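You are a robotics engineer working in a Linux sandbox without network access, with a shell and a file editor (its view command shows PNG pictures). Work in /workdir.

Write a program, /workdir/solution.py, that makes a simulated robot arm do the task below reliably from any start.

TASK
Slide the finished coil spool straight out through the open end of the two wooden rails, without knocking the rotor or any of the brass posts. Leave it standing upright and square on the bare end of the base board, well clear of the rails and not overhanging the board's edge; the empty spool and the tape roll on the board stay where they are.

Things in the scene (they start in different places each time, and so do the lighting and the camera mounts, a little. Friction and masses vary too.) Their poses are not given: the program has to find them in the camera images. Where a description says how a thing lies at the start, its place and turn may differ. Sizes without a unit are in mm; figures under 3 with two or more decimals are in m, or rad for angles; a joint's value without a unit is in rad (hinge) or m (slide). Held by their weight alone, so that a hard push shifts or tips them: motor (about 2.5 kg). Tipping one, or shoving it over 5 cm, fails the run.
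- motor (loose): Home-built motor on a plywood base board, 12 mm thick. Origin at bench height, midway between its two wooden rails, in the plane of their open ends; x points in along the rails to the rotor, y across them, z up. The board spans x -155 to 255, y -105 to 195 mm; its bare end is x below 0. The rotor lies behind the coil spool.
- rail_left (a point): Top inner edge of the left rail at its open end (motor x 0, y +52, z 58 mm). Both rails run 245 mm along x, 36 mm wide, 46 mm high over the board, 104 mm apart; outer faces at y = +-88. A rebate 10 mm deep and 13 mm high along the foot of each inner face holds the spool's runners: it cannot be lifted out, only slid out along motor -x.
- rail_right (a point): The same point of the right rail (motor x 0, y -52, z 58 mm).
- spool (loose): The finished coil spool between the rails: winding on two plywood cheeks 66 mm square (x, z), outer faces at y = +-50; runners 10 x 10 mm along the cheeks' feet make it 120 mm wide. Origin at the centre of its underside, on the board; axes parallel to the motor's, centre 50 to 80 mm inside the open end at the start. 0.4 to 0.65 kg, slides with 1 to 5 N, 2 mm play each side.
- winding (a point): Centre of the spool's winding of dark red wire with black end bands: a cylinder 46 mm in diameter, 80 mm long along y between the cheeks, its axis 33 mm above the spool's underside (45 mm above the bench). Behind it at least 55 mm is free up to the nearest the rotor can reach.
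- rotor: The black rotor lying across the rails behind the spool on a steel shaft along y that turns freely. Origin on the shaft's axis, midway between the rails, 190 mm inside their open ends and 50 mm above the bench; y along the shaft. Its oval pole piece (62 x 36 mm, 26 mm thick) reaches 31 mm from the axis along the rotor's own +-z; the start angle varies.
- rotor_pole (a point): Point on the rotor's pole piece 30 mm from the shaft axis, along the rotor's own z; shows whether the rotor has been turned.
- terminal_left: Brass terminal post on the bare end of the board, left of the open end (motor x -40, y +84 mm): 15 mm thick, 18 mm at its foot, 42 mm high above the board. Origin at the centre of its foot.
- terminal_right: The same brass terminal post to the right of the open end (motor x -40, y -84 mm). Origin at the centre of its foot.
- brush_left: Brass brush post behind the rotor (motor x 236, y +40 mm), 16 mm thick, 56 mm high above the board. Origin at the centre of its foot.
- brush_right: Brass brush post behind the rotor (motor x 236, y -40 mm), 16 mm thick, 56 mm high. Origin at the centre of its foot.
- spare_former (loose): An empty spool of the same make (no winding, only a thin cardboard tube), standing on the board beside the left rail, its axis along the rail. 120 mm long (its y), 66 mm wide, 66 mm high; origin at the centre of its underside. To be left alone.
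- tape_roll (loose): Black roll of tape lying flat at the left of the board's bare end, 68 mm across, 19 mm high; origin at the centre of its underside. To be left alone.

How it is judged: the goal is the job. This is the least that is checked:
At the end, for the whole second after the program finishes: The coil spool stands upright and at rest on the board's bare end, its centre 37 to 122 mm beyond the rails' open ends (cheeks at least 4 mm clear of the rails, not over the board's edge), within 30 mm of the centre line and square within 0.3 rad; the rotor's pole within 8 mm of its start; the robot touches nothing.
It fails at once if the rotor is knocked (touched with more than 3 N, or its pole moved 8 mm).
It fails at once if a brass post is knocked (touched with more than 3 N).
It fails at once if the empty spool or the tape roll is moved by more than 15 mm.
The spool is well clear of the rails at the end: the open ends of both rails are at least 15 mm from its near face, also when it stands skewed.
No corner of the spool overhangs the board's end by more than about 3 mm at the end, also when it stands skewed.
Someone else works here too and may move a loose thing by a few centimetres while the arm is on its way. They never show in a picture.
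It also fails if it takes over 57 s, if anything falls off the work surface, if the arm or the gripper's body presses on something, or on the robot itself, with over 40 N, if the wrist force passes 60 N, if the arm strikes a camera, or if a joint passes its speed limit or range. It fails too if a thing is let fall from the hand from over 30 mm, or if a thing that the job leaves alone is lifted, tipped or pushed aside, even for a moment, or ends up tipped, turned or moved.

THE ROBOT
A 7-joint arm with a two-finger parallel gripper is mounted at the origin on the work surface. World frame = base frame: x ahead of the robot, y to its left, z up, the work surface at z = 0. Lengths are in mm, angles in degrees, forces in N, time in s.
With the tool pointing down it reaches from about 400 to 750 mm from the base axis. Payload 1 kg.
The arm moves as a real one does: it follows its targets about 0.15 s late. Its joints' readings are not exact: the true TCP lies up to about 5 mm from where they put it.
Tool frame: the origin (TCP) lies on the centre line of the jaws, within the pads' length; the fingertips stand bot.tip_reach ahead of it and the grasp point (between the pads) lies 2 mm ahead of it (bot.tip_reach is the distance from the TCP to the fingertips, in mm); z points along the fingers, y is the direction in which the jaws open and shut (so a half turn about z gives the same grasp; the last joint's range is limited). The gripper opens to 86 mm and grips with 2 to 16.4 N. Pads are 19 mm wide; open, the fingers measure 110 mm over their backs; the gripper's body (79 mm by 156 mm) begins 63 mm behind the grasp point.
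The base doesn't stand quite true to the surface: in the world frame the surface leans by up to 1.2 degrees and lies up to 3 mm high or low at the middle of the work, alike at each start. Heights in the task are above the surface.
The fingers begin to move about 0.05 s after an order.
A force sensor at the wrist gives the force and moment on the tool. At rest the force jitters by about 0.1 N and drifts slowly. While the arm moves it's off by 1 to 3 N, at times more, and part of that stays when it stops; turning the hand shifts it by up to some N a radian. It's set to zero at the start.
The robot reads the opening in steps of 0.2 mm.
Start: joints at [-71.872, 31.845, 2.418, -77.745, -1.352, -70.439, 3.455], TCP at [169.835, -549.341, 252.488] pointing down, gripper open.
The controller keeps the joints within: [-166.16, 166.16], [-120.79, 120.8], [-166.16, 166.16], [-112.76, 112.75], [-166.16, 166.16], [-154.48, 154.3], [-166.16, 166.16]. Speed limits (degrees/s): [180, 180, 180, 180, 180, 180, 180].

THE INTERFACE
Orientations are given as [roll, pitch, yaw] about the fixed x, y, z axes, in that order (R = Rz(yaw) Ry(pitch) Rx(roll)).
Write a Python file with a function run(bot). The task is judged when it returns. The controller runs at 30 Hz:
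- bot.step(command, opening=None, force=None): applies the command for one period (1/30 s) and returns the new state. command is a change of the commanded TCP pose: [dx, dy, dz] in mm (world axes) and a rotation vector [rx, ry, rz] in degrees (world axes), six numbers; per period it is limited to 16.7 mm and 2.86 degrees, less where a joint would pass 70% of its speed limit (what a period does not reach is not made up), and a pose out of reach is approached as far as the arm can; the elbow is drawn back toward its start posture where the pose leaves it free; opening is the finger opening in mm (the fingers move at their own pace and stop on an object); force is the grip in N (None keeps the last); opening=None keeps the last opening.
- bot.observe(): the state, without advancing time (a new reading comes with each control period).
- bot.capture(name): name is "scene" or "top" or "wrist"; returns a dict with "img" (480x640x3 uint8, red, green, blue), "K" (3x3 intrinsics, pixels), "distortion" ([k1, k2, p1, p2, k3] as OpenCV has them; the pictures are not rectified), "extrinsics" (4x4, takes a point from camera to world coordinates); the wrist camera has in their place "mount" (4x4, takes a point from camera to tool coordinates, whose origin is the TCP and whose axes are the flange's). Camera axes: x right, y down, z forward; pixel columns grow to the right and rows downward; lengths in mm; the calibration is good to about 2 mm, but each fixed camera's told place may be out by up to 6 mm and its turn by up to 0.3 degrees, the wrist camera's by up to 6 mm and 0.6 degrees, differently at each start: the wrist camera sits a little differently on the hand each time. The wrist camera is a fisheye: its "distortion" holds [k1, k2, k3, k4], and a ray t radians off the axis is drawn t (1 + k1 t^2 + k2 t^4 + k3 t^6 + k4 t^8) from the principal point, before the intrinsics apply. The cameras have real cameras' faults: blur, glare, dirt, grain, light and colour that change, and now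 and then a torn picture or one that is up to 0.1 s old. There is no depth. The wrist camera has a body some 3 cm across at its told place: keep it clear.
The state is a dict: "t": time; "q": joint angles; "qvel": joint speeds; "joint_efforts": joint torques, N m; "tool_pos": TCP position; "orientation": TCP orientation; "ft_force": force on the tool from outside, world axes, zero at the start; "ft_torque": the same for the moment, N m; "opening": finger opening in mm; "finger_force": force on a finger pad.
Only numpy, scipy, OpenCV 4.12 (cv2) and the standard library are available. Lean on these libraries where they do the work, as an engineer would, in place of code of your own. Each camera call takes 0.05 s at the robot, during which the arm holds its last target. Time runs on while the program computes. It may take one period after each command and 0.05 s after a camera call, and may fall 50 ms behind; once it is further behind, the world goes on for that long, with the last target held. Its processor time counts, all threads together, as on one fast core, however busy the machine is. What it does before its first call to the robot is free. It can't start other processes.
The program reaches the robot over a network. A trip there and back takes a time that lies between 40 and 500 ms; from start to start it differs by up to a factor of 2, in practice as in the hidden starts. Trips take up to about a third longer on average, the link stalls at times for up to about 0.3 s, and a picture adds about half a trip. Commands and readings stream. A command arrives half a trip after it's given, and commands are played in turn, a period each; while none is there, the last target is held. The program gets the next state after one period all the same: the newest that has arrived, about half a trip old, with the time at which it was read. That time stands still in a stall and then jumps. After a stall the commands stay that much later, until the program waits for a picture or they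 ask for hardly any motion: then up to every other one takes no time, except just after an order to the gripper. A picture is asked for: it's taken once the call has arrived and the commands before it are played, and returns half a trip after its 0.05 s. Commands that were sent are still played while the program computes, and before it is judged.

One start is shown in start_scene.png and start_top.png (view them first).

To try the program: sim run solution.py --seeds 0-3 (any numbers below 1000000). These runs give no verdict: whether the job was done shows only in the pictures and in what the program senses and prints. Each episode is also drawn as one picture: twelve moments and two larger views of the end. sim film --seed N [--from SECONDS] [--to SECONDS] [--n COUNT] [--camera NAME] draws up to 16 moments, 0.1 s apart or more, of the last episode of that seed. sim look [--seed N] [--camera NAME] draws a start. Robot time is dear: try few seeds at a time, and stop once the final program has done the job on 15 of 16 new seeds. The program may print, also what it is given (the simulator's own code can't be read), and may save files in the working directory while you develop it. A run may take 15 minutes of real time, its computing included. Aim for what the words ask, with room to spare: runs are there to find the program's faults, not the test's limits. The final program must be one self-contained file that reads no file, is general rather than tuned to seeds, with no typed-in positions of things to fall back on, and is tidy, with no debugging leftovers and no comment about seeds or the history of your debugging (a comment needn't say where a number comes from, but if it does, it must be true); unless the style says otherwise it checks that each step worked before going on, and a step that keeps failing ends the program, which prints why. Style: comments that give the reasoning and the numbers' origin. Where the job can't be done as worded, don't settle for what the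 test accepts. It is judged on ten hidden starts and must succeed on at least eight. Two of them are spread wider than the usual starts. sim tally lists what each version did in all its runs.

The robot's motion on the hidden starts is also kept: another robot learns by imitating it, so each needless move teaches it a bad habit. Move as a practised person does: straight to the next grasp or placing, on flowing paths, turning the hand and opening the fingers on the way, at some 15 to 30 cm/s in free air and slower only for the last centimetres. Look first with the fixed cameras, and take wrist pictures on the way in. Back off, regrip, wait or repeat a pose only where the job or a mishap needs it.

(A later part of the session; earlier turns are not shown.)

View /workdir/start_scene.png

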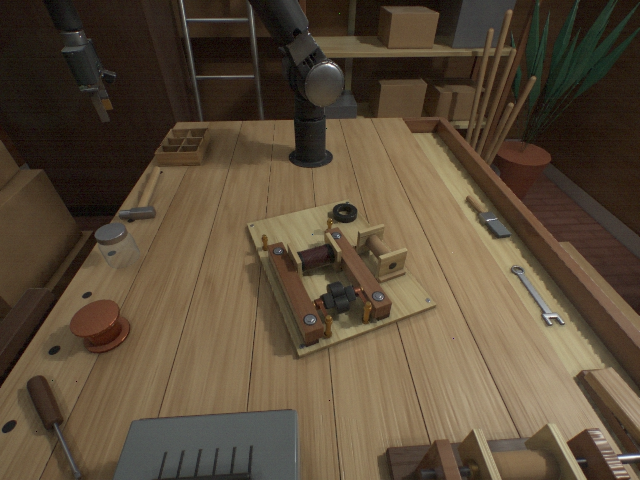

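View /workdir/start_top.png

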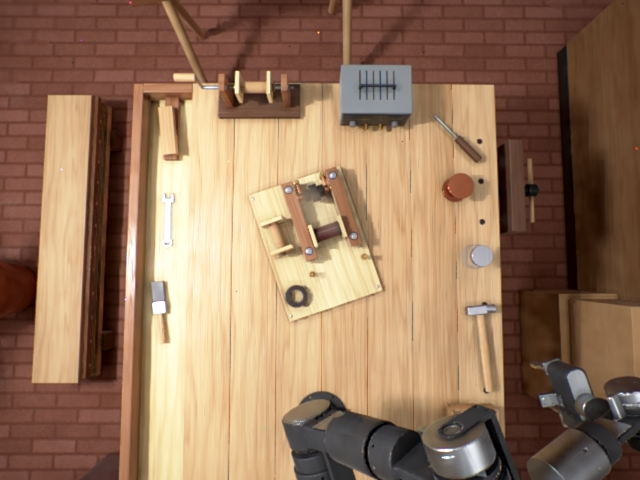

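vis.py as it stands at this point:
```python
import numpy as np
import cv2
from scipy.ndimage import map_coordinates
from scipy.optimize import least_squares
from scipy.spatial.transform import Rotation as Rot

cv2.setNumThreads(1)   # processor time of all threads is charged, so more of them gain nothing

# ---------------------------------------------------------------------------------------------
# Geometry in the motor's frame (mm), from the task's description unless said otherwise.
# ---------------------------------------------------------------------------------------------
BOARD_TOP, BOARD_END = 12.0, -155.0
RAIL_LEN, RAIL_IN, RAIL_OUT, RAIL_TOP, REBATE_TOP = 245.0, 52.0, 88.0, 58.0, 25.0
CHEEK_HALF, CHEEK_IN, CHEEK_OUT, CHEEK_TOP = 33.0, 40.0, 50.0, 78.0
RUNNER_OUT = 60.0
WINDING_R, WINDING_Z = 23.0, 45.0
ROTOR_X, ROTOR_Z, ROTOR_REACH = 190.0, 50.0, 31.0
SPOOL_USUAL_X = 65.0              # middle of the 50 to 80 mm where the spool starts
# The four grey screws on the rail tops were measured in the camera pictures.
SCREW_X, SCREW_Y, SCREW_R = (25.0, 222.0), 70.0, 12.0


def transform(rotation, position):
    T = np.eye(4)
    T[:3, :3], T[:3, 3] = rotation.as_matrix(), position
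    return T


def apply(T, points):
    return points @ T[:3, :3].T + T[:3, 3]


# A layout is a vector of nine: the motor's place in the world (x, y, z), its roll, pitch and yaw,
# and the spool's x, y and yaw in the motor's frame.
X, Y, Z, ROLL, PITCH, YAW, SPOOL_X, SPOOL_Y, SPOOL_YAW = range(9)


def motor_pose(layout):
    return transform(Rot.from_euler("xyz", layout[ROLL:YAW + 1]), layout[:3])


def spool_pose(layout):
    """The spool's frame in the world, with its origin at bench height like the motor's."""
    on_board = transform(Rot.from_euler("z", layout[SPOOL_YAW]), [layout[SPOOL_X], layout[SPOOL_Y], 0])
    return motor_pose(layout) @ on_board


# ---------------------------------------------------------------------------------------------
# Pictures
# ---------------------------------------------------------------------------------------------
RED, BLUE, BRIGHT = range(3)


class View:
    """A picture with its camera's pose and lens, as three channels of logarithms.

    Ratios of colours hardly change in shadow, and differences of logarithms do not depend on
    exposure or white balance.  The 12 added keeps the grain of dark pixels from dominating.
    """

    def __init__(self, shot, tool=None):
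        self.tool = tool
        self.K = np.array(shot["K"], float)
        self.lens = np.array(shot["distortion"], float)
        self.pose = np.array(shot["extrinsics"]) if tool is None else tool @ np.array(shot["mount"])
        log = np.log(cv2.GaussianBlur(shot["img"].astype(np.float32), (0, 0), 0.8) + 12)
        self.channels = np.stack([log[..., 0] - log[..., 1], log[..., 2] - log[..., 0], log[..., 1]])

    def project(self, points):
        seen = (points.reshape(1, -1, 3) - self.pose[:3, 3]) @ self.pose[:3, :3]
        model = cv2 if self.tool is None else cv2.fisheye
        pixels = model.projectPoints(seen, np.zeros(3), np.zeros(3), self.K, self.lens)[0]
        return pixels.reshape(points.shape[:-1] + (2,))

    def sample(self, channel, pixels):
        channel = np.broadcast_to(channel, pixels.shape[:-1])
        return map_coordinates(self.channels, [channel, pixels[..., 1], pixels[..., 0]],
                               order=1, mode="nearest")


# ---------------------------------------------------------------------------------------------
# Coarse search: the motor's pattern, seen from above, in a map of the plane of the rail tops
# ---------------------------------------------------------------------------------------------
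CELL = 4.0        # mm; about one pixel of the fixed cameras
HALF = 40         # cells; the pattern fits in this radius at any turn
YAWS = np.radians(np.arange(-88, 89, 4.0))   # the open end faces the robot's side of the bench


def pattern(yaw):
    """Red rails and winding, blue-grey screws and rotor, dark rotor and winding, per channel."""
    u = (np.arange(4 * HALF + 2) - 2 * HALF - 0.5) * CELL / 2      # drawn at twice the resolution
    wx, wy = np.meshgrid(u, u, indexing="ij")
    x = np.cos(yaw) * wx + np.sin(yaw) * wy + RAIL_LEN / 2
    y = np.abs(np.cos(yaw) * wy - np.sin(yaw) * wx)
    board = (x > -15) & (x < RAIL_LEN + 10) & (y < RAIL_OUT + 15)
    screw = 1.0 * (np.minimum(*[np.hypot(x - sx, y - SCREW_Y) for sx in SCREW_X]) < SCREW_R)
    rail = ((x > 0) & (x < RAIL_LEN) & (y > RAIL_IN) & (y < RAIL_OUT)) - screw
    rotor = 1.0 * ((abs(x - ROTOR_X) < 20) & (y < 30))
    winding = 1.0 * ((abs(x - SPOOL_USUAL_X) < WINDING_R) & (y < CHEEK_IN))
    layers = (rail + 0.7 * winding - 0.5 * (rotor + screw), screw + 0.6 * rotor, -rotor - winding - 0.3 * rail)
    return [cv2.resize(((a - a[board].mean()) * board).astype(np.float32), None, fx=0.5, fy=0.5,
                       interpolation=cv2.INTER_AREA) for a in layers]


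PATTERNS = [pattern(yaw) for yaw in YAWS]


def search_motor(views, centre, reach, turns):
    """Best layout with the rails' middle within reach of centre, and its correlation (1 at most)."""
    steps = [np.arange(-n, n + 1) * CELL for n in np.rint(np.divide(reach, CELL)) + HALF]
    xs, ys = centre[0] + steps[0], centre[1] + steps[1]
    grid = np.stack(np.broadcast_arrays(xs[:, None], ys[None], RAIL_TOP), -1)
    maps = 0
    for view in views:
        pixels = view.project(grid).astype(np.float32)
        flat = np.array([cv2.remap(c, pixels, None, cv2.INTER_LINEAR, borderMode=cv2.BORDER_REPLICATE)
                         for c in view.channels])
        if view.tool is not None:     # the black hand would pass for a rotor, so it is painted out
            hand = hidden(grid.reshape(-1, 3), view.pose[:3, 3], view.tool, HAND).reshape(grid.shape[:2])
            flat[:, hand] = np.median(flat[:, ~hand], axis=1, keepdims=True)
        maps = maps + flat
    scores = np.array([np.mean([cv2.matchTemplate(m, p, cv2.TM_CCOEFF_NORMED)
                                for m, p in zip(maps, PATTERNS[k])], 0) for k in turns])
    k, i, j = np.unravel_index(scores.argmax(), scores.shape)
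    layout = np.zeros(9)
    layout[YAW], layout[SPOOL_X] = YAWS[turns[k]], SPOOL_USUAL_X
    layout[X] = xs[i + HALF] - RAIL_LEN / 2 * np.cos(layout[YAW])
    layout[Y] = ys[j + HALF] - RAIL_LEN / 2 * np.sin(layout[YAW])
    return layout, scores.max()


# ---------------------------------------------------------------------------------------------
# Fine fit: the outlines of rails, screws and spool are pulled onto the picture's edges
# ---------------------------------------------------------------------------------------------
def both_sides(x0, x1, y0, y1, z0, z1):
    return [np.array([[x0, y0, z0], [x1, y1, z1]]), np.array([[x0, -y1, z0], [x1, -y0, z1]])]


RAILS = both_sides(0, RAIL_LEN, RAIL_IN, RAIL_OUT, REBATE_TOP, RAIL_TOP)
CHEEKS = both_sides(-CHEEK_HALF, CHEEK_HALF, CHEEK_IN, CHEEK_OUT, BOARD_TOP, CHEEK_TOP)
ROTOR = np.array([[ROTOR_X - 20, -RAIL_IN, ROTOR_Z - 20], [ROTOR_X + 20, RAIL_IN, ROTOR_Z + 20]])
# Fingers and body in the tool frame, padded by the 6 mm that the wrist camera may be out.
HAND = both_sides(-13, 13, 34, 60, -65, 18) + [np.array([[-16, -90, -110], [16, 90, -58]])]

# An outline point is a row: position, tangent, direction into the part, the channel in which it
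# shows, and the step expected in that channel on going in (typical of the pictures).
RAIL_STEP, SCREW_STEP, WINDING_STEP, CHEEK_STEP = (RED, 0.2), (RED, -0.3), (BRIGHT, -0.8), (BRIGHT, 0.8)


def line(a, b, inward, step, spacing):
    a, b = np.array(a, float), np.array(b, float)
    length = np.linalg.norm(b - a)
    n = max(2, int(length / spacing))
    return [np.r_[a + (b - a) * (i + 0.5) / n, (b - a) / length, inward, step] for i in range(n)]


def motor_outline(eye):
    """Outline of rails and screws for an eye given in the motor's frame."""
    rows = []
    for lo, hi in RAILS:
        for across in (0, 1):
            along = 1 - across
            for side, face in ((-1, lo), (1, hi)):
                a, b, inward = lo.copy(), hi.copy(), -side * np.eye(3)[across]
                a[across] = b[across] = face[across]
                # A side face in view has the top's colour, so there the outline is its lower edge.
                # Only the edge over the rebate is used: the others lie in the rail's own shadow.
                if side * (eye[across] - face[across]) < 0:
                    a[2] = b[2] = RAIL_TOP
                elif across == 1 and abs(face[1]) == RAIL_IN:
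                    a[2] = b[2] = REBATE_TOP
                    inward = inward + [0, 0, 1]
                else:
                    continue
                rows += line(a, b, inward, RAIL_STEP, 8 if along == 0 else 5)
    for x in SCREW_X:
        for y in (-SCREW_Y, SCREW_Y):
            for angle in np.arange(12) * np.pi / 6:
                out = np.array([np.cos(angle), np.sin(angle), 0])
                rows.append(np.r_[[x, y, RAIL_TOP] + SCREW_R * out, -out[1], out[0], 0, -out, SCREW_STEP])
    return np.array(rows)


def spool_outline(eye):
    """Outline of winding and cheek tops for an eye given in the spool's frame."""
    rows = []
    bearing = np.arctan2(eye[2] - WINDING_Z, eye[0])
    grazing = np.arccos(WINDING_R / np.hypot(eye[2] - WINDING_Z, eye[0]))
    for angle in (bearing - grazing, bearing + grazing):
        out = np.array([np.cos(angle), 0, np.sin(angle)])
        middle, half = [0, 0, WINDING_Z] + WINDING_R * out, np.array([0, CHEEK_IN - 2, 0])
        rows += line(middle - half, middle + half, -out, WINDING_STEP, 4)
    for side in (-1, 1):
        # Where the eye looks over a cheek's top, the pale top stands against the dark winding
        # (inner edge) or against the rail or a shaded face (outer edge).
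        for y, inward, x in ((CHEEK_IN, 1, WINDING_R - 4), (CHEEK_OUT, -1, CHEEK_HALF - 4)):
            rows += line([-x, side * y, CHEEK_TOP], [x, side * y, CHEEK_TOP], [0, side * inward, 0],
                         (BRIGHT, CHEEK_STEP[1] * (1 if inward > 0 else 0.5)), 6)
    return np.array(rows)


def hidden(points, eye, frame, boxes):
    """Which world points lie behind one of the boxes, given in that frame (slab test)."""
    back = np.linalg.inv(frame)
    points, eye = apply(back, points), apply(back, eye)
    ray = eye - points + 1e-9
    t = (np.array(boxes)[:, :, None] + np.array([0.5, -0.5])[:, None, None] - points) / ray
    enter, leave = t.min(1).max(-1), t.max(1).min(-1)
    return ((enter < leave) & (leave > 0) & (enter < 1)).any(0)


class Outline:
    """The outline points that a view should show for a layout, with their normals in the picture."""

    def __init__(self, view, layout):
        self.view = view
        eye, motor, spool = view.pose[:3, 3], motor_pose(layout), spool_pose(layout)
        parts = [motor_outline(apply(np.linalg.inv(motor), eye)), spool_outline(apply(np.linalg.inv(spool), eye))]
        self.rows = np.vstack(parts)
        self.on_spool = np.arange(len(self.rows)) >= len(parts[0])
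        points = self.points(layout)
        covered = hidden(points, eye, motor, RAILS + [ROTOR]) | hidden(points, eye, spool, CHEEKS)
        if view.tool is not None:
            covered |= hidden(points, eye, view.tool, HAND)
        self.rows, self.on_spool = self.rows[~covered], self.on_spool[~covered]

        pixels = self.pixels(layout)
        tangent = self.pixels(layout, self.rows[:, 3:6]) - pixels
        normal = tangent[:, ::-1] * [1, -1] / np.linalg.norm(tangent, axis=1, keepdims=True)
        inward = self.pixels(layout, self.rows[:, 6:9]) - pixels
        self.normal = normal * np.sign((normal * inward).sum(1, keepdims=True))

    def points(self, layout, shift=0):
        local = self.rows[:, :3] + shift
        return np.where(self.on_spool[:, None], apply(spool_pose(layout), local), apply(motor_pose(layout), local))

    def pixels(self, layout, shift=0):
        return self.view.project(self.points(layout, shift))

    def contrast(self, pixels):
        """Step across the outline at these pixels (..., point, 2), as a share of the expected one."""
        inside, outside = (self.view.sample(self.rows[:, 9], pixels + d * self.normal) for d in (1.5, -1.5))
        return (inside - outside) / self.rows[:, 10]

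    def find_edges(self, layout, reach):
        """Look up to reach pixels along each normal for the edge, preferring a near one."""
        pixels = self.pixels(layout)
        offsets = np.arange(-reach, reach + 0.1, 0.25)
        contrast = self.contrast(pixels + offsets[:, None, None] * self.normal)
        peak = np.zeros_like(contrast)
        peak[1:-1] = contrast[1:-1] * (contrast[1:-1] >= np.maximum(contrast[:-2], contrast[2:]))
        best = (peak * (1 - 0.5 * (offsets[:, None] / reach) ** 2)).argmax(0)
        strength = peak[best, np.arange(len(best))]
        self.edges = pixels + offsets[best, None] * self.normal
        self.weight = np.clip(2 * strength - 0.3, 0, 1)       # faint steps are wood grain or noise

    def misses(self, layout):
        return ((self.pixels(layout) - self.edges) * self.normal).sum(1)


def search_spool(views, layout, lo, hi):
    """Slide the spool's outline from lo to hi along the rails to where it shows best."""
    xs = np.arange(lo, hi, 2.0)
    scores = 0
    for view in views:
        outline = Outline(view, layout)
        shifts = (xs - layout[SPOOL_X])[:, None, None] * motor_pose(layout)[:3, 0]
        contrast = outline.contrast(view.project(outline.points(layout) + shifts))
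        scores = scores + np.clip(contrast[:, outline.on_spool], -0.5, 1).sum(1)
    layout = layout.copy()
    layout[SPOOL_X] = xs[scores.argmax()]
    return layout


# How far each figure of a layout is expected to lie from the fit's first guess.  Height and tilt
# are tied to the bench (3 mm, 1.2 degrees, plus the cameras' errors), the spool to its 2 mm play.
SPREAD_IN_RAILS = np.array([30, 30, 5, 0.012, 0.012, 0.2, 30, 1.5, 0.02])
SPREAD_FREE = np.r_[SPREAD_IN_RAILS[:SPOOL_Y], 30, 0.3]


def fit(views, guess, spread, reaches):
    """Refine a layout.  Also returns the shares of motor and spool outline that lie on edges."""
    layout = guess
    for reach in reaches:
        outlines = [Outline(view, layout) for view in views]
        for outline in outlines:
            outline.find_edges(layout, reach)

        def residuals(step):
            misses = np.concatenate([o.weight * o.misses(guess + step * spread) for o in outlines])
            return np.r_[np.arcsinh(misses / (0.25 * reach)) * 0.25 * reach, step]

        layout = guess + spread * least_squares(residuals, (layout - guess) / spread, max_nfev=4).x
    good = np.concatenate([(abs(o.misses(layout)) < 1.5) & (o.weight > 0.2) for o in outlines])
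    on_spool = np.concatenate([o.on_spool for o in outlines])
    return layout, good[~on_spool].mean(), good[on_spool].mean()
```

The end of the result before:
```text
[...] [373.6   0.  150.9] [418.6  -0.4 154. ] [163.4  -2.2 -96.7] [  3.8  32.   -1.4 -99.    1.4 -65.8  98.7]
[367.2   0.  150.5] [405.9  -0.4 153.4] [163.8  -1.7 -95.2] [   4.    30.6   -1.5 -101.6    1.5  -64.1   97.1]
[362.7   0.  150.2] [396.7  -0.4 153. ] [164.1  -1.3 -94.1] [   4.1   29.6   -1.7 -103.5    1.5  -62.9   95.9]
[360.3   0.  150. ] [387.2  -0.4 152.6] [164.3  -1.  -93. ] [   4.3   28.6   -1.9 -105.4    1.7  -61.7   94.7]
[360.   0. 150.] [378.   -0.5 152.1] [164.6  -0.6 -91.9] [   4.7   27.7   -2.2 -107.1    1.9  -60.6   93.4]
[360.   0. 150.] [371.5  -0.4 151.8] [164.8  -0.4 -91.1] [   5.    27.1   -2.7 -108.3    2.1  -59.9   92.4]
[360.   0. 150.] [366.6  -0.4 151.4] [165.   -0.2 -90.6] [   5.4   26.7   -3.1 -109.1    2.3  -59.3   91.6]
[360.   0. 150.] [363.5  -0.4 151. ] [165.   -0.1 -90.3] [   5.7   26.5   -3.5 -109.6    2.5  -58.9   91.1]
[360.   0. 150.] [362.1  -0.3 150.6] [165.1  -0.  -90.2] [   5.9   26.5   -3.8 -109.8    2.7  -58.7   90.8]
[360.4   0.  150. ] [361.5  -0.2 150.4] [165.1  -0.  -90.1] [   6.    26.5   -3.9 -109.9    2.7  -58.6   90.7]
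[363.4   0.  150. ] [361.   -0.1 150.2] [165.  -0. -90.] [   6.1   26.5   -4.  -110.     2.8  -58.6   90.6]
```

```bash
cd /workdir; python - <<'E'
s=open('vis.py').read()
s=s.replace('''SCREW_X, SCREW_Y, SCREW_R = (25.0, 222.0), 70.0, 12.0''','''SCREW_X, SCREW_Y, SCREW_Z, SCREW_R = (26.0, 222.0), 70.0, 60.0, 11.5
WINDING_SEEN_R = 21.5             # measured likewise: the dark part looks thinner than 46 mm''')
s=s.replace("[x, y, RAIL_TOP] + SCREW_R","[x, y, SCREW_Z] + SCREW_R")
s=s.replace("np.arccos(WINDING_R /","np.arccos(WINDING_SEEN_R /").replace("WINDING_Z] + WINDING_R * out","WINDING_Z] + WINDING_SEEN_R * out")
s=s.replace("BOARD_TOP, BOARD_END = 12.0, -155.0","BOARD_TOP, BOARD_END = 12.0, -155.0").replace("RUNNER_OUT = 60.0\n","RUNNER_OUT = 60.0\n")
s=s[:s.index('def fit(')]
s=s.replace('''def search_spool(views, layout, lo, hi):''','''def search_spool(view, layout, lo, hi):''')
a=s.index("    scores = 0\n    for view in views:\n        outline"); b=s.index("    layout = layout.copy()")
s=s[:a]+'''    outline = Outline(view, layout)
    shifts = (xs - layout[SPOOL_X])[:, None, None] * motor_pose(layout)[:3, 0]
    contrast = outline.contrast(view.project(outline.points(layout) + shifts))
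    scores = np.clip(contrast[:, outline.on_spool], -0.5, 1).sum(1)
'''+s[b:]
s+='''def fit(view, guess, spool_range):
    """Refine a layout in one view.  Also returns its quality, from 0 to 1.

    The quality is the share of outline points that lie on edges, in the worst of three groups:
    rail sides, screws with rail ends, and spool.  The long sides alone would look right even
    with the motor shifted along them.
    """
    layout = guess = search_spool(view, guess, *spool_range)
    spread = SPREAD_IN_RAILS if guess[SPOOL_X] > 0 else SPREAD_FREE
    # The first reach, in pixels, covers the guess's error of about 10 mm.
    for reach in (5, 3, 2) if view.tool is None else (10, 5, 2):
        outline = Outline(view, layout)
        outline.find_edges(layout, reach)

        def residuals(step):
            # arcsinh flattens large misses, so that points caught on a wrong edge pull little.
            misses = outline.weight * outline.misses(guess + step * spread)
            return np.r_[np.arcsinh(misses / (0.25 * reach)) * 0.25 * reach, step]

        layout = guess + spread * least_squares(residuals, (layout - guess) / spread, max_nfev=4).x
    good = (abs(outline.misses(layout)) < 1.5) & (outline.weight > 0.2)
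    sides = ~outline.on_spool & (outline.rows[:, 3] == 1) & (outline.rows[:, 10] == RAIL_STEP[1])
    groups = (sides, ~sides & ~outline.on_spool, outline.on_spool)
    return layout, min(good[g].sum() / max(g.sum(), 10) for g in groups)
'''
head='''"""Slide the coil spool out of the motor's rails and leave it on the bare end of the board.

The fixed cameras find the motor and the spool.  The hand flies to just above the spool, where a
wrist picture fixes both again (they may have been moved meanwhile).  It then takes the winding
between its jaws, one pad before and one behind, draws it out along the rails while giving way to
side forces, lets go, rises, and checks the result in a last picture.

Lengths are in mm, angles in rad, forces in N, times in s.
"""
'''
ctl='''

class Failure(Exception):
    """A step failed in a way that repeating it did not, or cannot, mend."""


GOOD_FIT, USABLE_FIT = 0.55, 0.35
PICTURE_TRIES = 3                         # a torn or dazzled picture is cured by another
SPOOL_IN_RAILS = (10.0, 120.0)            # the 50 to 80 mm of the start, plus a shove either way
SPOOL_ANYWHERE = (BOARD_END + 15, 120.0)


def survey(bot):
    """Find the layout with the two fixed cameras."""
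    for _ in range(PICTURE_TRIES):
        views = [View(bot.capture(name)) for name in ("top", "scene")]
        # Their joint map is the surer one, but a dirty lens can spoil it: then each is tried alone.
        for chosen in (views, views[:1], views[1:]):
            # The area searched is all that lies ahead of the robot within its reach.
            guess = search_motor(chosen, (620, 0), (220, 360), np.arange(len(YAWS)))
            fits = [fit(view, guess, SPOOL_IN_RAILS) for view in views]
            found = [layout for layout, quality in fits if quality >= USABLE_FIT]
            if found:
                return np.mean(found, 0)
    raise Failure("the fixed cameras do not show the motor and its spool")


def inspect(arm, expected, spool_range):
    """Find the layout with the wrist camera, starting from the expected one."""
    for _ in range(PICTURE_TRIES):
        view = arm.wrist_view()
        layout, quality = fit(view, expected, spool_range)
        if quality < GOOD_FIT:
            # The motor may have been moved: search 70 mm and 20 degrees around its last place.
            middle = apply(motor_pose(expected), np.array([RAIL_LEN / 2, 0, 0]))
            turns = np.flatnonzero(abs(YAWS - expected[YAW]) < np.radians(20))
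            guess = expected.copy()
            guess[[X, Y, YAW]] = search_motor([view], middle, (70, 70), turns)[[X, Y, YAW]]
            layout, quality = max((layout, quality), fit(view, guess, spool_range), key=lambda f: f[1])
        arm.resync()
        if quality >= USABLE_FIT:
            # The errors of wrist and fixed cameras are independent and alike in size, so the
            # height is averaged, and the rails' direction too unless the motor has been moved.
            change = layout - expected
            layout[Z] -= change[Z] / 2
            if np.hypot(change[X], change[Y]) < 15 and abs(change[YAW]) < np.radians(1.2):
                layout[YAW] -= change[YAW] / 2
            return layout
    raise Failure("the wrist camera does not show the motor and its spool")


# ---------------------------------------------------------------------------------------------
# The arm
# ---------------------------------------------------------------------------------------------
DT = 1 / 30
LAG_STEPS = 5      # the arm follows its targets 0.15 s late
# A hand pose is a vector of five: the TCP, the heading of the line along which the jaws open,
# and the lean of the hand toward that heading.
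HEADING, LEAN = 3, 4


def hand_axis(pose):
    """Unit vector from the fingertips toward the wrist."""
    return Rot.from_euler("yz", [pose[LEAN], pose[HEADING]]).apply([0, 0, 1])


def backed_off(pose, distance):
    return pose + np.r_[distance * hand_axis(pose), 0, 0]


def timed_curve(controls, speed, speed_up, slow_down):
    """Hand poses, one per period, along the Bezier curve with these control poses.

    The speed rises and falls as half a cosine over the given times, and is constant between.
    """
    curve = BPoly(np.array(controls)[:, None], [0, 1])
    u = np.linspace(0, 1, 200)
    # A turn counts like the travel of a point 100 mm from the TCP.
    steps = np.linalg.norm(np.diff(curve(u), axis=0) * [1, 1, 1, 100, 100], axis=1)
    length = np.r_[0, np.cumsum(steps)]
    duration = max(length[-1] / speed + (speed_up + slow_down) / 2, speed_up + slow_down)
    t = np.arange(DT / 2, duration, DT)
    ramp = np.clip(np.minimum(t / speed_up, (duration - t) / slow_down), 0, 1)
    covered = np.cumsum(1 - np.cos(np.pi * ramp))
    return curve(np.interp(covered / covered[-1] * length[-1], length, u))


class Arm:
    """Keeps the commanded hand pose, since the controller takes only changes of it."""

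    def __init__(self, bot, quarter_turn):
        self.bot, self.quarter_turn = bot, quarter_turn
        self.state = bot.observe()
        # The hand starts pointing straight down.
        self.pose = np.r_[self.state["tool_pos"], np.radians(self.state["orientation"][2]) - quarter_turn, 0]

    def rotation(self, pose):
        return Rot.from_euler("xzyz", [np.pi, self.quarter_turn, pose[LEAN], pose[HEADING]])

    def step(self, pose, opening=None, force=None):
        turn = (self.rotation(pose) * self.rotation(self.pose).inv()).as_rotvec(degrees=True)
        self.state = self.bot.step(np.r_[pose[:3] - self.pose[:3], turn], opening, force)
        self.pose = np.array(pose)

    def follow(self, poses, opening=None):
        for pose in poses:
            self.step(pose, opening)

    def wait_for(self, condition, seconds):
        for _ in range(round(seconds / DT)):
            if condition(self.state):
                return True
            self.step(self.pose)
        return False

    def wrist_view(self):
        """A picture from rest, so that neither its age nor the link's delay matters."""
        self.follow([self.pose] * LAG_STEPS)
        shot = self.bot.capture("wrist")
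        self.state = self.bot.observe()
        rotation = Rot.from_euler("xyz", self.state["orientation"], degrees=True)
        return View(shot, transform(rotation, self.state["tool_pos"]))

    def resync(self):
        """At rest, take the reading for the commanded place: this drops any lost motion."""
        self.state = self.bot.observe()
        self.pose[:3] = self.state["tool_pos"]


# ---------------------------------------------------------------------------------------------
# Planning
# ---------------------------------------------------------------------------------------------
# The spool's centre must end between x -48 (15 mm from the rails) and -122 (the board's end).
# The goal is near the middle of that, a little toward the side that is easier to reach.
GOAL_X = -80.0
GRASP_RISE = 3.0       # TCP over the winding's axis; puts the grasp point, 2 mm ahead, about on it
HOVER = 80.0           # backed off this far, the fingertips clear the cheeks by 20 mm or more
OPENING = 74.0         # 14 mm spare on each side of the winding, for up to 8 mm of camera error
FINGER_THICK = 12.0    # (110 over the backs - 86 open) / 2
BODY_BACK, BODY_HALF = 63.0, 78.0
# Fitted to the arm's joint and TCP readings: shoulder height and wrist-to-TCP length.  With the
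# fitted links of 453 and 352 mm, a wrist 470 mm from the shoulder keeps the elbow 3 degrees
# inside its limit.
SHOULDER_Z, WRIST_TO_TCP, WRIST_NEAREST = 282.0, 295.0, 470.0
MAX_LEAN = np.radians(15)    # the lower fingertip then still passes about 8 mm over the board
LAST_JOINT_USABLE = np.radians(150)     # of its 166 degrees


def plan(layout):
    """The hand's poses at the grasp and at the goal, and the opening to come down with."""
    motor = motor_pose(layout)
    height = WINDING_Z + GRASP_RISE
    grasp = np.r_[apply(spool_pose(layout), np.array([0, 0, height])), layout[YAW], 0]
    goal = np.r_[apply(motor, np.array([GOAL_X, 0, height])), layout[YAW], 0]
    # The board's tilt is too small for the cameras to measure; the force sensor deals with it.
    goal[Z] = grasp[Z]
    if layout[SPOOL_X] < 0:       # only outside the rails can the spool stand skewed
        grasp[HEADING] += layout[SPOOL_YAW]

    # An upright hand cannot come as near to the base as the goal often lies.  Leaning it about the
    # winding's axis moves the wrist outward and leaves the grasp as it is, but lowers the body's
    # far corner toward the rotor.  So it leans no more than needed, and keeps that corner 15 mm
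    # from the rotor's sweep; the controller makes up any shortfall by swinging the elbow.
    for lean in np.linspace(0, MAX_LEAN, 31):
        corner_x = layout[SPOOL_X] + BODY_BACK * np.sin(lean) + BODY_HALF * np.cos(lean)
        corner_z = height + BODY_BACK * np.cos(lean) - BODY_HALF * np.sin(lean)
        if np.hypot(max(ROTOR_X - corner_x, 0), corner_z - ROTOR_Z) < ROTOR_REACH + 15:
            break
        grasp[LEAN] = goal[LEAN] = lean
        if np.linalg.norm(backed_off(goal, WRIST_TO_TCP)[:3] - [0, 0, SHOULDER_Z]) > WRIST_NEAREST:
            break

    # If the spool has been pushed in deep, open less, to keep the rear finger 10 mm off the rotor.
    room = ROTOR_X - ROTOR_REACH - 10 - FINGER_THICK - layout[SPOOL_X]
    return grasp, goal, float(np.clip(2 * room, 2 * WINDING_R + 14, OPENING))


def choose_quarter_turn(state, poses):
    """Of the two equal grasps take the one with less turning, unless the last joint forbids it."""
    x, y, _ = state["tool_pos"]
    yaw = np.radians(state["orientation"][2])

    def last_joint(pose, quarter):
        # With the hand down, it turns by the base's swing less the hand's own turn.
        swing = np.arctan2(pose[Y], pose[X]) - np.arctan2(y, x)
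        return np.radians(state["q"][6]) + swing - (pose[HEADING] + quarter - yaw)

    options = sorted((-np.pi / 2, np.pi / 2), key=lambda quarter: abs(poses[0][HEADING] + quarter - yaw))
    fits = all(abs(last_joint(pose, options[0])) < LAST_JOINT_USABLE for pose in poses)
    return options[0] if fits else options[1]


def is_placed(layout):
    """The task's end conditions, each with some 5 mm or more in hand for the camera's error."""
    skew = abs(layout[SPOOL_YAW])
    half = CHEEK_HALF * np.cos(skew) + RUNNER_OUT * np.sin(skew)
    return (BOARD_END + 5 < layout[SPOOL_X] - half and layout[SPOOL_X] + half < -22
            and abs(layout[SPOOL_Y]) < 20 and skew < 0.2)


# ---------------------------------------------------------------------------------------------
# Moves
# ---------------------------------------------------------------------------------------------
GRIP = 12.0            # over twice the 5 N that the spool may take to slide
BUMP_FORCE = 7.0       # well above the 1 to 3 N that the sensor is off while moving
JAM_FORCE = 12.0       # sliding takes 5 N at most, and much more than this would drag the motor
YIELD_ABOVE = 2.5      # side forces under this may be the sensor's error
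YIELD_RATE = 0.8       # mm/s per N; low, as the force is felt up to half a second late
YIELD_MOST = 6.0       # 1.2 degrees of tilt and as much error in direction come to 3 mm each
ATTEMPTS = 3


def fly_in(arm, hover, opening):
    """One arc from the start that ends coming down along the hand's axis."""
    middle = (arm.pose + hover) / 2
    # The straight line would pass nearer to the base than the arm reaches, and the bench's
    # clutter is passed at the start's height.
    middle[:2] *= max(1, 520 / np.linalg.norm(middle[:2]))
    middle[Z] = arm.pose[Z]
    arm.follow(timed_curve([arm.pose, middle, backed_off(hover, 70), hover], 290, 0.5, 0.7), opening)


def come_down(arm, grasp, opening):
    """Straddle the winding.  Stops and returns False if the fingers meet anything."""
    # The sideways correction is all but done before the fingertips are down to the cheeks.
    above = backed_off(grasp, HOVER)
    controls = [arm.pose, backed_off(grasp, HOVER - 10), backed_off(grasp, HOVER - 20), grasp]
    if np.linalg.norm(above[:2] - arm.pose[:2]) > 25:
        controls.insert(1, above)
    unloaded = arm.state["ft_force"]
    for pose in timed_curve(controls, 130, 0.3, 0.7):
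        arm.step(pose, opening)
        if np.linalg.norm(arm.state["ft_force"] - unloaded) > BUMP_FORCE:
            return False
    return True


def take_hold(arm):
    """Close the jaws, and tell whether it is the winding that stopped them."""
    arm.step(arm.pose, 0, GRIP)
    held = arm.wait_for(lambda s: s["finger_force"] > GRIP / 2 and s["opening"] < 2 * WINDING_R + 3
                        or s["opening"] < 2 * WINDING_R - 8, 2.0)
    return held and arm.state["opening"] > 2 * WINDING_R - 8


def draw_out(arm, goal, unloaded):
    """Slide to the goal, giving way across the rails and in height.  False if it jams or slips."""
    axes = Rot.from_euler("z", goal[HEADING])
    given = np.zeros(3)
    overloaded = 0
    for pose in timed_curve([arm.pose, goal], 100, 0.5, 0.5):
        arm.step(pose + np.r_[axes.apply(given), 0, 0])
        force = axes.inv().apply(arm.state["ft_force"] - unloaded)
        excess = force - np.clip(force, -YIELD_ABOVE, YIELD_ABOVE)
        given = np.clip(given + YIELD_RATE * DT * excess * [0, 1, 1], -YIELD_MOST, YIELD_MOST)
        # Three readings in a row tell a jam from the jolt of starting.
        overloaded = overloaded + 1 if abs(force[0]) > JAM_FORCE or np.linalg.norm(force) > 30 else 0
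        if overloaded >= 3 or arm.state["opening"] < 2 * WINDING_R - 8:
            return False
    arm.follow([arm.pose] * LAG_STEPS)     # the spool is to be at rest when the jaws open
    return True


def let_go(arm, opening):
    arm.step(arm.pose, opening)
    if not arm.wait_for(lambda s: s["opening"] > 2 * WINDING_R + 4, 2.0):
        raise Failure("the jaws do not open")


def rise(arm, height):
    """Back out along the hand's axis until the TCP is at that height."""
    clear = backed_off(arm.pose, (height - arm.pose[Z]) / hand_axis(arm.pose)[Z])
    arm.follow(timed_curve([arm.pose, clear], 180, 0.35, 0.35))


def move_spool(arm, layout):
    """One go at the job, from above the spool.  Returns the mishap, if there was one."""
    grasp, goal, opening = plan(layout)
    mishap = None
    if not come_down(arm, grasp, opening):
        mishap = "the fingers met something on the way down"
    else:
        unloaded = arm.state["ft_force"]
        if not take_hold(arm):
            mishap = "the jaws did not close on the winding"
        elif not draw_out(arm, goal, unloaded):
            mishap = "the spool jammed or slipped"
        let_go(arm, opening)
    rise(arm, backed_off(grasp, HOVER)[Z])
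    return mishap


def do_job(bot):
    layout = survey(bot)
    grasp, goal, opening = plan(layout)
    arm = Arm(bot, choose_quarter_turn(bot.observe(), (grasp, goal)))
    fly_in(arm, backed_off(grasp, HOVER), opening)
    layout = inspect(arm, layout, SPOOL_IN_RAILS)
    for _ in range(ATTEMPTS):
        mishap = move_spool(arm, layout)
        # The spool is looked for first under the hand.
        layout[SPOOL_X] = apply(np.linalg.inv(motor_pose(layout)), backed_off(arm.pose, -HOVER)[:3])[X]
        layout = inspect(arm, layout, SPOOL_ANYWHERE)
        if is_placed(layout):
            print(f"Done: the spool stands {-layout[SPOOL_X]:.0f} mm beyond the rails' ends, "
                  f"{layout[SPOOL_Y]:+.0f} mm off the centre line, turned {layout[SPOOL_YAW]:+.2f} rad.")
            return
        print(f"Not yet in place: {mishap or 'the spool did not end where it was put'}.")
    raise Failure(f"the spool is not in place after {ATTEMPTS} attempts")


def run(bot):
    try:
        do_job(bot)
    except Failure as failure:
        print(f"Stopped: {failure}.")
'''
s=s.replace("from scipy.ndimage","from scipy.interpolate import BPoly\nfrom scipy.ndimage")
s=s.replace('''"""Best layout with the rails' middle within reach of centre, and its correlation (1 at most)."""''','''"""The layout that correlates best, with the rails' middle within reach (x, y) of centre."""''').replace("return layout, scores.max()","return layout")
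open('solution.py','w').write(head+s+ctl)
E
cat > wrap.txt <<'E'

import pickle,time
np.set_printoptions(suppress=True,precision=1,linewidth=160,floatmode='fixed')
_run,_fit=run,fit
REC={'shots':[],'log':[],'fits':[]}
def fit(view,guess,r):
    l,q=_fit(view,guess,r); REC['fits'].append((view.tool,guess.copy(),r,l.copy(),q,len(REC['shots'])-1)); return l,q
class Proxy:
    def __init__(s,b): s.b=b; s.tip_reach=b.tip_reach; s.c=np.zeros(3)
    def observe(s): return s.b.observe()
    def capture(s,n):
        c=s.b.capture(n); REC['shots'].append((n,c,s.b.observe())); return c
    def step(s,c,o=None,f=None):
        r=s.b.step(c,o,f); s.c=s.c+c[:3]; REC['log'].append((s.c,o,r)); return r
def run(bot):
    try: _run(Proxy(bot))
    finally:
        for t,g,r,l,q,k in REC['fits']: print('W' if t is not None else 'F',l*[1,1,1,57.3,57.3,57.3,1,1,57.3],round(q,2))
        n='data/r_%d.pkl'%(time.time()*1000); print(n); pickle.dump(REC,open(n,'wb'))
E
cat > t.py <<'E'
from solution import *
import pickle,glob,time
np.set_printoptions(suppress=True,precision=1,linewidth=160,floatmode='fixed')
def show(l): return l*[1,1,1,57.3,57.3,57.3,1,1,57.3]
for f in sorted(glob.glob('data/[pw]_*')):
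    d=pickle.load(open(f,'rb')); print(f)
    vs=[View(d['top']),View(d['scene'])]
    l0=search_motor(vs,(620,0),(220,360),np.arange(len(YAWS)))
    fs=[fit(v,l0,SPOOL_IN_RAILS) for v in vs]
    for l,q in fs: print(' F',show(l),round(q,2))
    l0=np.mean([l for l,q in fs],0); print('  plan',[p*[1,1,1,57.3,57.3] for p in plan(l0)[:2]])
    for w in d.get('w',[]):
        l,q=fit(View(*w),l0,SPOOL_IN_RAILS); print(' W',show(l),round(q,2))
E
OMP_NUM_THREADS=1 python t.py
```

```text
data/p_1799216222968.pkl
 F [514.7 126.6  -2.1   0.1   0.4  25.7  58.8  -1.0   0.0] 0.9
 F [521.5 119.2  -2.8   0.1   0.3  25.6  57.4   0.4  -0.0] 0.93
  plan [array([570.9, 147.8,  45.2,  25.7,   2.5]), array([446.3,  88.3,  45.2,  25.7,   2.5])]
data/p_1799216223844.pkl
 F [ 505.8 -107.2    0.4   -0.4    0.0  -27.6   75.2    0.7   -0.2] 0.76
 F [ 505.2 -108.5    4.4   -0.6    0.1  -27.8   71.6   -0.5    0.0] 0.77
  plan [array([ 570.7, -141.5,   50.3,  -27.7,    5.5]), array([434.9, -70.3,  50.3, -27.7,   5.5])]
data/w_1799216374408.pkl
 F [498.6 -68.3   0.5  -0.3   0.1 -23.3  68.8   0.4   0.0] 0.73
 F [493.6 -66.5   2.0  -0.5   0.0 -23.4  64.4  -0.7  -0.1] 0.77
  plan [array([557.4, -93.6,  49.2, -23.3,   9.0]), array([422.8, -35.4,  49.2, -23.3,   9.0])]
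 W [500.0 -64.4   2.2  -0.0   0.8 -23.8  66.8   0.9  -0.1] 0.82
 W [500.2 -65.4   2.4  -0.0   0.6 -23.9  66.8   0.6  -0.2] 0.84
data/w_1799216374473.pkl
 F [483.2 -65.8  -0.8  -0.1   0.1   4.7  52.7   0.6  -0.1] 0.42
 F [484.1 -61.4   0.1  -0.2   0.0   4.9  49.2   0.5   0.1] 0.65
  plan [array([534.4, -58.7,  47.6,   4.8,  11.5]), array([404.0, -70.2,  47.6,   4.8,  11.5])]
 W [486.4 -62.4   3.0   0.2   0.2   4.5  51.5   1.3   0.1] 0.77
 W [486.0 -63.3   4.4   0.1   0.4   4.5  51.4   0.8  -0.1] 0.73
data/w_1799216375552.pkl
 F [560.0  26.3  -0.8  -0.0   0.0 -23.8  69.4   0.5  -0.2] 0.65
 F [561.8  25.2   4.7  -0.7   0.1 -23.9  65.2   0.9   0.0] 0.66
  plan [array([622.9,  -0.6,  49.8, -23.9,   0.0]), array([487.9,  58.3,  49.8, -23.9,   0.0])]
 W [568.6  23.1  -3.4   0.0   0.3 -23.7  67.2   0.7   0.0] 0.74
 W [567.3  20.3  -2.4  -0.1   0.7 -24.0  66.4   0.6  -0.0] 0.7
data/w_1799216376916.pkl
 F [485.9  17.9  -0.1  -0.1   0.2 -12.7  51.3   0.6   0.1] 0.84
 F [487.6  15.1   2.2  -0.4   0.1 -12.0  47.0   0.7   0.3] 0.77
  plan [array([535.0,   6.8,  48.9, -12.3,  11.5]), array([408.8,  33.8,  48.9, -12.3,  11.5])]
 W [486.4  12.2  -1.2  -0.1   0.6 -12.7  50.4   1.3   0.0] 0.77
 W [486.7  12.1  -0.0  -0.3   0.7 -12.7  50.2   1.1   0.1] 0.81
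data/w_1799216386743.pkl
 F [493.7 -82.3   1.6  -0.1  -0.0  -6.6  80.6   0.2  -0.1] 0.46
 F [496.4 -83.4   3.1  -0.4  -0.1  -6.8  76.0   1.0  -0.2] 0.78
  plan [array([572.9, -91.2,  50.5,  -6.7,   9.0]), array([415.6, -73.3,  50.5,  -6.7,   9.0])]
 W [496.9 -82.3   6.4  -0.0   0.1  -7.4  78.7   0.8   0.0] 0.73
 W [496.4 -82.6   7.0   0.0   0.2  -7.2  78.1   1.0   0.0] 0.75
data/w_1799216388186.pkl
 F [482.3 -36.1   0.1  -0.1   0.1 -15.6  59.5   0.4  -0.0] 0.64
 F [482.9 -31.9   2.4  -0.5  -0.0 -15.8  55.0   0.7  -0.0] 0.68
  plan [array([538.0, -48.7,  49.2, -15.7,  12.5]), array([405.7, -12.1,  49.2, -15.7,  12.5])]
 W [488.2 -36.1   3.0   0.3   0.3 -15.6  57.6   1.4  -0.1] 0.76
 W [488.0 -36.5   3.3   0.3   0.2 -15.5  57.8   1.5  -0.1] 0.8
```

```bash
cd /workdir; cat solution.py wrap.txt > dev.py; sim run dev.py --seeds 7-9
cat > lg.py <<'E'
import pickle,sys,numpy as np
from scipy.spatial.transform import Rotation as Rot
np.set_printoptions(suppress=True,precision=1,linewidth=170,floatmode='fixed')
R=pickle.load(open(sys.argv[1],'rb')); l=[f for f in R['fits'] if f[0] is not None][0][3]
A=Rot.from_euler('z',l[5]).inv(); p0=np.array([169.835,-549.341,252.488])
for c,o,s in R['log'][int(sys.argv[2])::3]:
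    print('%.2f'%s['t'],A.apply(c+p0-l[:3]),A.apply(s['tool_pos']-l[:3]),'F',A.apply(s['ft_force']),o,'%.1f %.1f'%(s['opening'],s['finger_force']),s['q'][[2,3,6]])
E
python lg.py $(ls data/r_* | head -1) 70
```

```text
seed 7: stopped at 0.79 s: the program stopped with an error, or used up its computing time (0.79 s, 0.28 s of it while the program computed)
  peaks (forces smoothed over 0.04 s; joint_speed as a share of its limit): {'wrist_N': 0.2, 'joint_speed': 0.0}
  printed:
    Traceback (most recent call last):
      File "/workdir/dev.py", line 645, in run
        try: _run(Proxy(bot))
             ~~~~^^^^^^^^^^^^
      File "/workdir/dev.py", line 627, in run
        do_job(bot)
        ~~~~~~^^^^^
      File "/workdir/dev.py", line 610, in do_job
        fly_in(arm, backed_off(grasp, HOVER), opening)
        ~~~~~~^^^^^^^^^^^^^^^^^^^^^^^^^^^^^^^^^^^^^^^^
      File "/workdir/dev.py", line 533, in fly_in
        arm.follow(timed_curve([arm.pose, middle, backed_off(hover, 70), hover], 290, 0.5, 0.7), opening)
        ~~~~~~~~~~^^^^^^^^^^^^^^^^^^^^^^^^^^^^^^^^^^^^^^^^^^^^^^^^^^^^^^^^^^^^^^^^^^^^^^^^^^^^^^^^^^^^^^^
      File "/workdir/dev.py", line 420, in follow
        self.step(pose, opening)
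        ~~~~~~~~~^^^^^^^^^^^^^^^
      File "/workdir/dev.py", line 414, in step
        turn = (self.rotation(pose) * self.rotation(self.pose).inv()).as_rotvec(degrees=True)
                ~~~~~~~~~~~~~^^^^^^
      File "/workdir/dev.py", line 411, in rotation
        return Rot.from_euler("xzyz", [np.pi, self.quarter_turn, pose[LEAN], pose[HEADING]])
               ~~~~~~~~~~~~~~^^^^^^^^^^^^^^^^^^^^^^^^^^^^^^^^^^^^^^^^^^^^^^^^^^^^^^^^^^^^^^^
      File "scipy/spatial/transform/_rotation.pyx", line 1413, in scipy.spatial.transform._rotation.Rotation.from_euler
    ValueError: Expected axis specification to be a non-empty string of upto 3 characters, got xzyz
    F [482.3 -36.1   0.1  -0.1   0.1 -15.6  59.5   0.4  -0.0] 0.64
    F [482.9 -31.9   2.4  -0.5  -0.0 -15.8  55.0   0.7  -0.0] 0.68
    data/r_1799216926382.pkl
seed 8: stopped at 0.69 s: the program stopped with an error, or used up its computing time (0.69 s, 0.28 s of it while the program computed)
  peaks (forces smoothed over 0.04 s; joint_speed as a share of its limit): {'wrist_N': 0.2, 'joint_speed': 0.0}
  printed:
    Traceback (most recent call last):
      File "/workdir/dev.py", line 645, in run
        try: _run(Proxy(bot))
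             ~~~~^^^^^^^^^^^^
      File "/workdir/dev.py", line 627, in run
        do_job(bot)
        ~~~~~~^^^^^
      File "/workdir/dev.py", line 610, in do_job
        fly_in(arm, backed_off(grasp, HOVER), opening)
        ~~~~~~^^^^^^^^^^^^^^^^^^^^^^^^^^^^^^^^^^^^^^^^
      File "/workdir/dev.py", line 533, in fly_in
        arm.follow(timed_curve([arm.pose, middle, backed_off(hover, 70), hover], 290, 0.5, 0.7), opening)
        ~~~~~~~~~~^^^^^^^^^^^^^^^^^^^^^^^^^^^^^^^^^^^^^^^^^^^^^^^^^^^^^^^^^^^^^^^^^^^^^^^^^^^^^^^^^^^^^^^
      File "/workdir/dev.py", line 420, in follow
        self.step(pose, opening)
        ~~~~~~~~~^^^^^^^^^^^^^^^
      File "/workdir/dev.py", line 414, in step
        turn = (self.rotation(pose) * self.rotation(self.pose).inv()).as_rotvec(degrees=True)
                ~~~~~~~~~~~~~^^^^^^
      File "/workdir/dev.py", line 411, in rotation
        return Rot.from_euler("xzyz", [np.pi, self.quarter_turn, pose[LEAN], pose[HEADING]])
               ~~~~~~~~~~~~~~^^^^^^^^^^^^^^^^^^^^^^^^^^^^^^^^^^^^^^^^^^^^^^^^^^^^^^^^^^^^^^^
      File "scipy/spatial/transform/_rotation.pyx", line 1413, in scipy.spatial.transform._rotation.Rotation.from_euler
    ValueError: Expected axis specification to be a non-empty string of upto 3 characters, got xzyz
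    F [482.5   4.3  -0.4  -0.5   0.2  16.7  75.9   1.1  -0.3] 0.66
    F [487.3   8.9  -2.3  -0.2   0.2  16.3  71.9   0.6  -0.2] 0.81
    data/r_1799216930824.pkl
seed 9: stopped at 0.75 s: the program stopped with an error, or used up its computing time (0.75 s, 0.23 s of it while the program computed)
  peaks (forces smoothed over 0.04 s; joint_speed as a share of its limit): {'wrist_N': 0.2, 'joint_speed': 0.0}
  printed:
    Traceback (most recent call last):
      File "/workdir/dev.py", line 645, in run
        try: _run(Proxy(bot))
             ~~~~^^^^^^^^^^^^
      File "/workdir/dev.py", line 627, in run
        do_job(bot)
        ~~~~~~^^^^^
      File "/workdir/dev.py", line 610, in do_job
        fly_in(arm, backed_off(grasp, HOVER), opening)
        ~~~~~~^^^^^^^^^^^^^^^^^^^^^^^^^^^^^^^^^^^^^^^^
      File "/workdir/dev.py", line 533, in fly_in
        arm.follow(timed_curve([arm.pose, middle, backed_off(hover, 70), hover], 290, 0.5, 0.7), opening)
        ~~~~~~~~~~^^^^^^^^^^^^^^^^^^^^^^^^^^^^^^^^^^^^^^^^^^^^^^^^^^^^^^^^^^^^^^^^^^^^^^^^^^^^^^^^^^^^^^^
      File "/workdir/dev.py", line 420, in follow
        self.step(pose, opening)
        ~~~~~~~~~^^^^^^^^^^^^^^^
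      File "/workdir/dev.py", line 414, in step
        turn = (self.rotation(pose) * self.rotation(self.pose).inv()).as_rotvec(degrees=True)
                ~~~~~~~~~~~~~^^^^^^
      File "/workdir/dev.py", line 411, in rotation
        return Rot.from_euler("xzyz", [np.pi, self.quarter_turn, pose[LEAN], pose[HEADING]])
               ~~~~~~~~~~~~~~^^^^^^^^^^^^^^^^^^^^^^^^^^^^^^^^^^^^^^^^^^^^^^^^^^^^^^^^^^^^^^^
      File "scipy/spatial/transform/_rotation.pyx", line 1413, in scipy.spatial.transform._rotation.Rotation.from_euler
    ValueError: Expected axis specification to be a non-empty string of upto 3 characters, got xzyz
    F [477.5  39.9  -3.8  -0.1   0.4  15.4  70.7   0.4   0.0] 0.74
    F [468.8  37.8   1.8   0.2   0.2  15.8  69.0   0.3  -0.1] 0.83
    data/r_1799216929201.pkl
3 run
Traceback (most recent call last):
  File "/workdir/lg.py", line 4, in <module>
    R=pickle.load(open(sys.argv[1],'rb')); l=[f for f in R['fits'] if f[0] is not None][0][3]
                                             ~~~~~~~~~~~~~~~~~~~~~~~~~~~~~~~~~~~~~~~~~~^^^
IndexError: list index out of range
```

```bash
cd /workdir; rm data/r_*; python - <<'E'
s=open('solution.py').read()
s=s.replace('''        return Rot.from_euler("xzyz", [np.pi, self.quarter_turn, pose[LEAN], pose[HEADING]])''','''        upright = Rot.from_euler("xz", [np.pi, self.quarter_turn])
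        return Rot.from_euler("yz", [pose[LEAN], pose[HEADING]]) * upright''')
open('solution.py','w').write(s)
E
cat > mock.py <<'E'
import solution,pickle,glob,numpy as np
from scipy.spatial.transform import Rotation as Rot
np.set_printoptions(suppress=True,precision=1,linewidth=160,floatmode='fixed')
d=pickle.load(open(sorted(glob.glob('data/w_*'))[-1],'rb'))
class B:
    p=np.array([169.8,-549.3,252.5]); R=Rot.from_euler('xyz',[180,0,-72.8],degrees=True); o=86; n=0
    def observe(s): return dict(tool_pos=s.p.copy(),orientation=s.R.as_euler('xyz',degrees=True),q=np.r_[np.zeros(6),3.4],ft_force=np.zeros(3),opening=max(s.o,46),finger_force=12*(s.o<46))
    def capture(s,n): return d[n] if n in d else d['w'][1][0]
    def step(s,c,o=None,f=None):
        s.p=s.p+c[:3]; s.R=Rot.from_rotvec(c[3:],degrees=True)*s.R; s.o=s.o if o is None else o; s.n+=1
        if s.n%5==0 and s.n<260: print(s.n,s.p,round(np.hypot(*s.p[:2])),s.observe()['orientation'],round(np.linalg.norm(c[:3])*30),round(np.linalg.norm(c[3:])*30),s.o)
        return s.observe()
solution.MAX_LEAN=0
solution.run(B())
E
python mock.py; wc -l solution.py
```

```text
5 [ 172.8 -546.5  252.5] 573 [180.0   0.0 -73.0] 60 3 74.0
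10 [ 190.1 -529.8  252.4] 563 [180.0   0.0 -74.3] 203 11 74.0
15 [ 221.1 -498.5  251.6] 545 [180.0   0.0 -76.6] 288 15 74.0
20 [ 253.8 -463.2  249.9] 528 [180.0   0.0 -79.2] 289 15 74.0
25 [ 285.4 -427.1  247.4] 514 [180.0   0.0 -81.7] 289 15 74.0
30 [ 316.0 -390.0  244.0] 502 [180.0   0.0 -84.3] 289 15 74.0
35 [ 345.5 -352.3  239.8] 493 [180.0   0.0 -86.8] 289 15 74.0
40 [ 374.1 -313.9  234.5] 488 [-180.0    0.0  -89.3] 289 15 74.0
45 [ 401.7 -275.0  228.2] 487 [180.0   0.0 -91.9] 289 15 74.0
50 [ 428.3 -235.6  220.7] 489 [180.0   0.0 -94.4] 289 15 74.0
55 [ 453.9 -195.8  211.6] 494 [180.0   0.0 -96.9] 289 15 74.0
60 [ 478.4 -155.9  200.6] 503 [180.0   0.0 -99.3] 289 15 74.0
65 [ 501.6 -116.1  186.6] 515 [ 180.0    0.0 -101.7] 289 14 74.0
70 [522.0 -79.4 168.3] 528 [ 180.0    0.0 -103.9] 256 12 74.0
75 [534.6 -55.5 147.8] 537 [ 180.0    0.0 -105.3] 164 6 74.0
80 [537.9 -49.0 132.7] 540 [ 180.0    0.0 -105.7] 62 1 74.0
85 [538.0 -48.7 129.2] 540 [ 180.0    0.0 -105.7] 3 0 74.0
90 [538.0 -48.7 129.2] 540 [-180.0    0.0 -105.7] 0 0 74.0
95 [537.1 -47.3 127.4] 539 [ 180.0    0.0 -105.6] 43 1 74.0
100 [535.3 -44.6 110.9] 537 [-180.0    0.0 -105.5] 129 0 74.0
105 [535.1 -44.2  89.3] 537 [ 180.0    0.0 -105.5] 127 0 74.0
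110 [535.0 -44.1  70.8] 537 [ 180.0    0.0 -105.5] 97 0 74.0
115 [535.0 -44.1  59.4] 537 [ 180.0    0.0 -105.5] 50 0 74.0
120 [535.0 -44.1  55.3] 537 [ 180.0    0.0 -105.5] 11 0 74.0
125 [535.0 -44.1  54.9] 537 [ 180.0    0.0 -105.5] 0 0 0
130 [532.7 -43.5  54.9] 534 [ 180.0    0.0 -105.5] 30 0 0
135 [523.0 -40.9  54.9] 525 [ 180.0    0.0 -105.5] 79 0 0
140 [507.7 -36.8  54.9] 509 [ 180.0    0.0 -105.5] 100 0 0
145 [491.6 -32.5  54.9] 493 [ 180.0    0.0 -105.5] 100 0 0
150 [475.5 -28.2  54.9] 476 [ 180.0    0.0 -105.5] 100 0 0
155 [459.4 -23.9  54.9] 460 [ 180.0    0.0 -105.5] 100 0 0
160 [443.3 -19.6  54.9] 444 [ 180.0    0.0 -105.5] 100 0 0
165 [427.1 -15.3  54.9] 427 [ 180.0    0.0 -105.5] 100 0 0
170 [412.2 -11.4  54.9] 412 [ 180.0    0.0 -105.5] 81 0 0
175 [403.8  -9.1  54.9] 404 [ 180.0    0.0 -105.5] 32 0 0
180 [402.2  -8.7  54.9] 402 [ 180.0    0.0 -105.5] 1 0 0
185 [402.2  -8.7  54.9] 402 [ 180.0    0.0 -105.5] 0 0 0
190 [402.2  -8.7  57.6] 402 [ 180.0    0.0 -105.5] 45 0 74.0
195 [402.2  -8.7  77.6] 402 [ 180.0    0.0 -105.5] 164 0 74.0
200 [402.2  -8.7 107.4] 402 [ 180.0    0.0 -105.5] 180 0 74.0
205 [402.2  -8.7 130.4] 402 [ 180.0    0.0 -105.5] 92 0 74.0
210 [402.2  -8.7 134.9] 402 [ 180.0    0.0 -105.5] 0 0 74.0
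215 [402.2  -8.7 134.9] 402 [ 180.0    0.0 -105.5] 0 0 74.0
220 [402.2  -8.7 134.9] 402 [ 180.0    0.0 -105.5] 0 0 74.0
225 [402.2  -8.7 134.9] 402 [ 180.0    0.0 -105.5] 0 0 74.0
Stopped: the wrist camera does not show the motor and its spool.
630 solution.py
```

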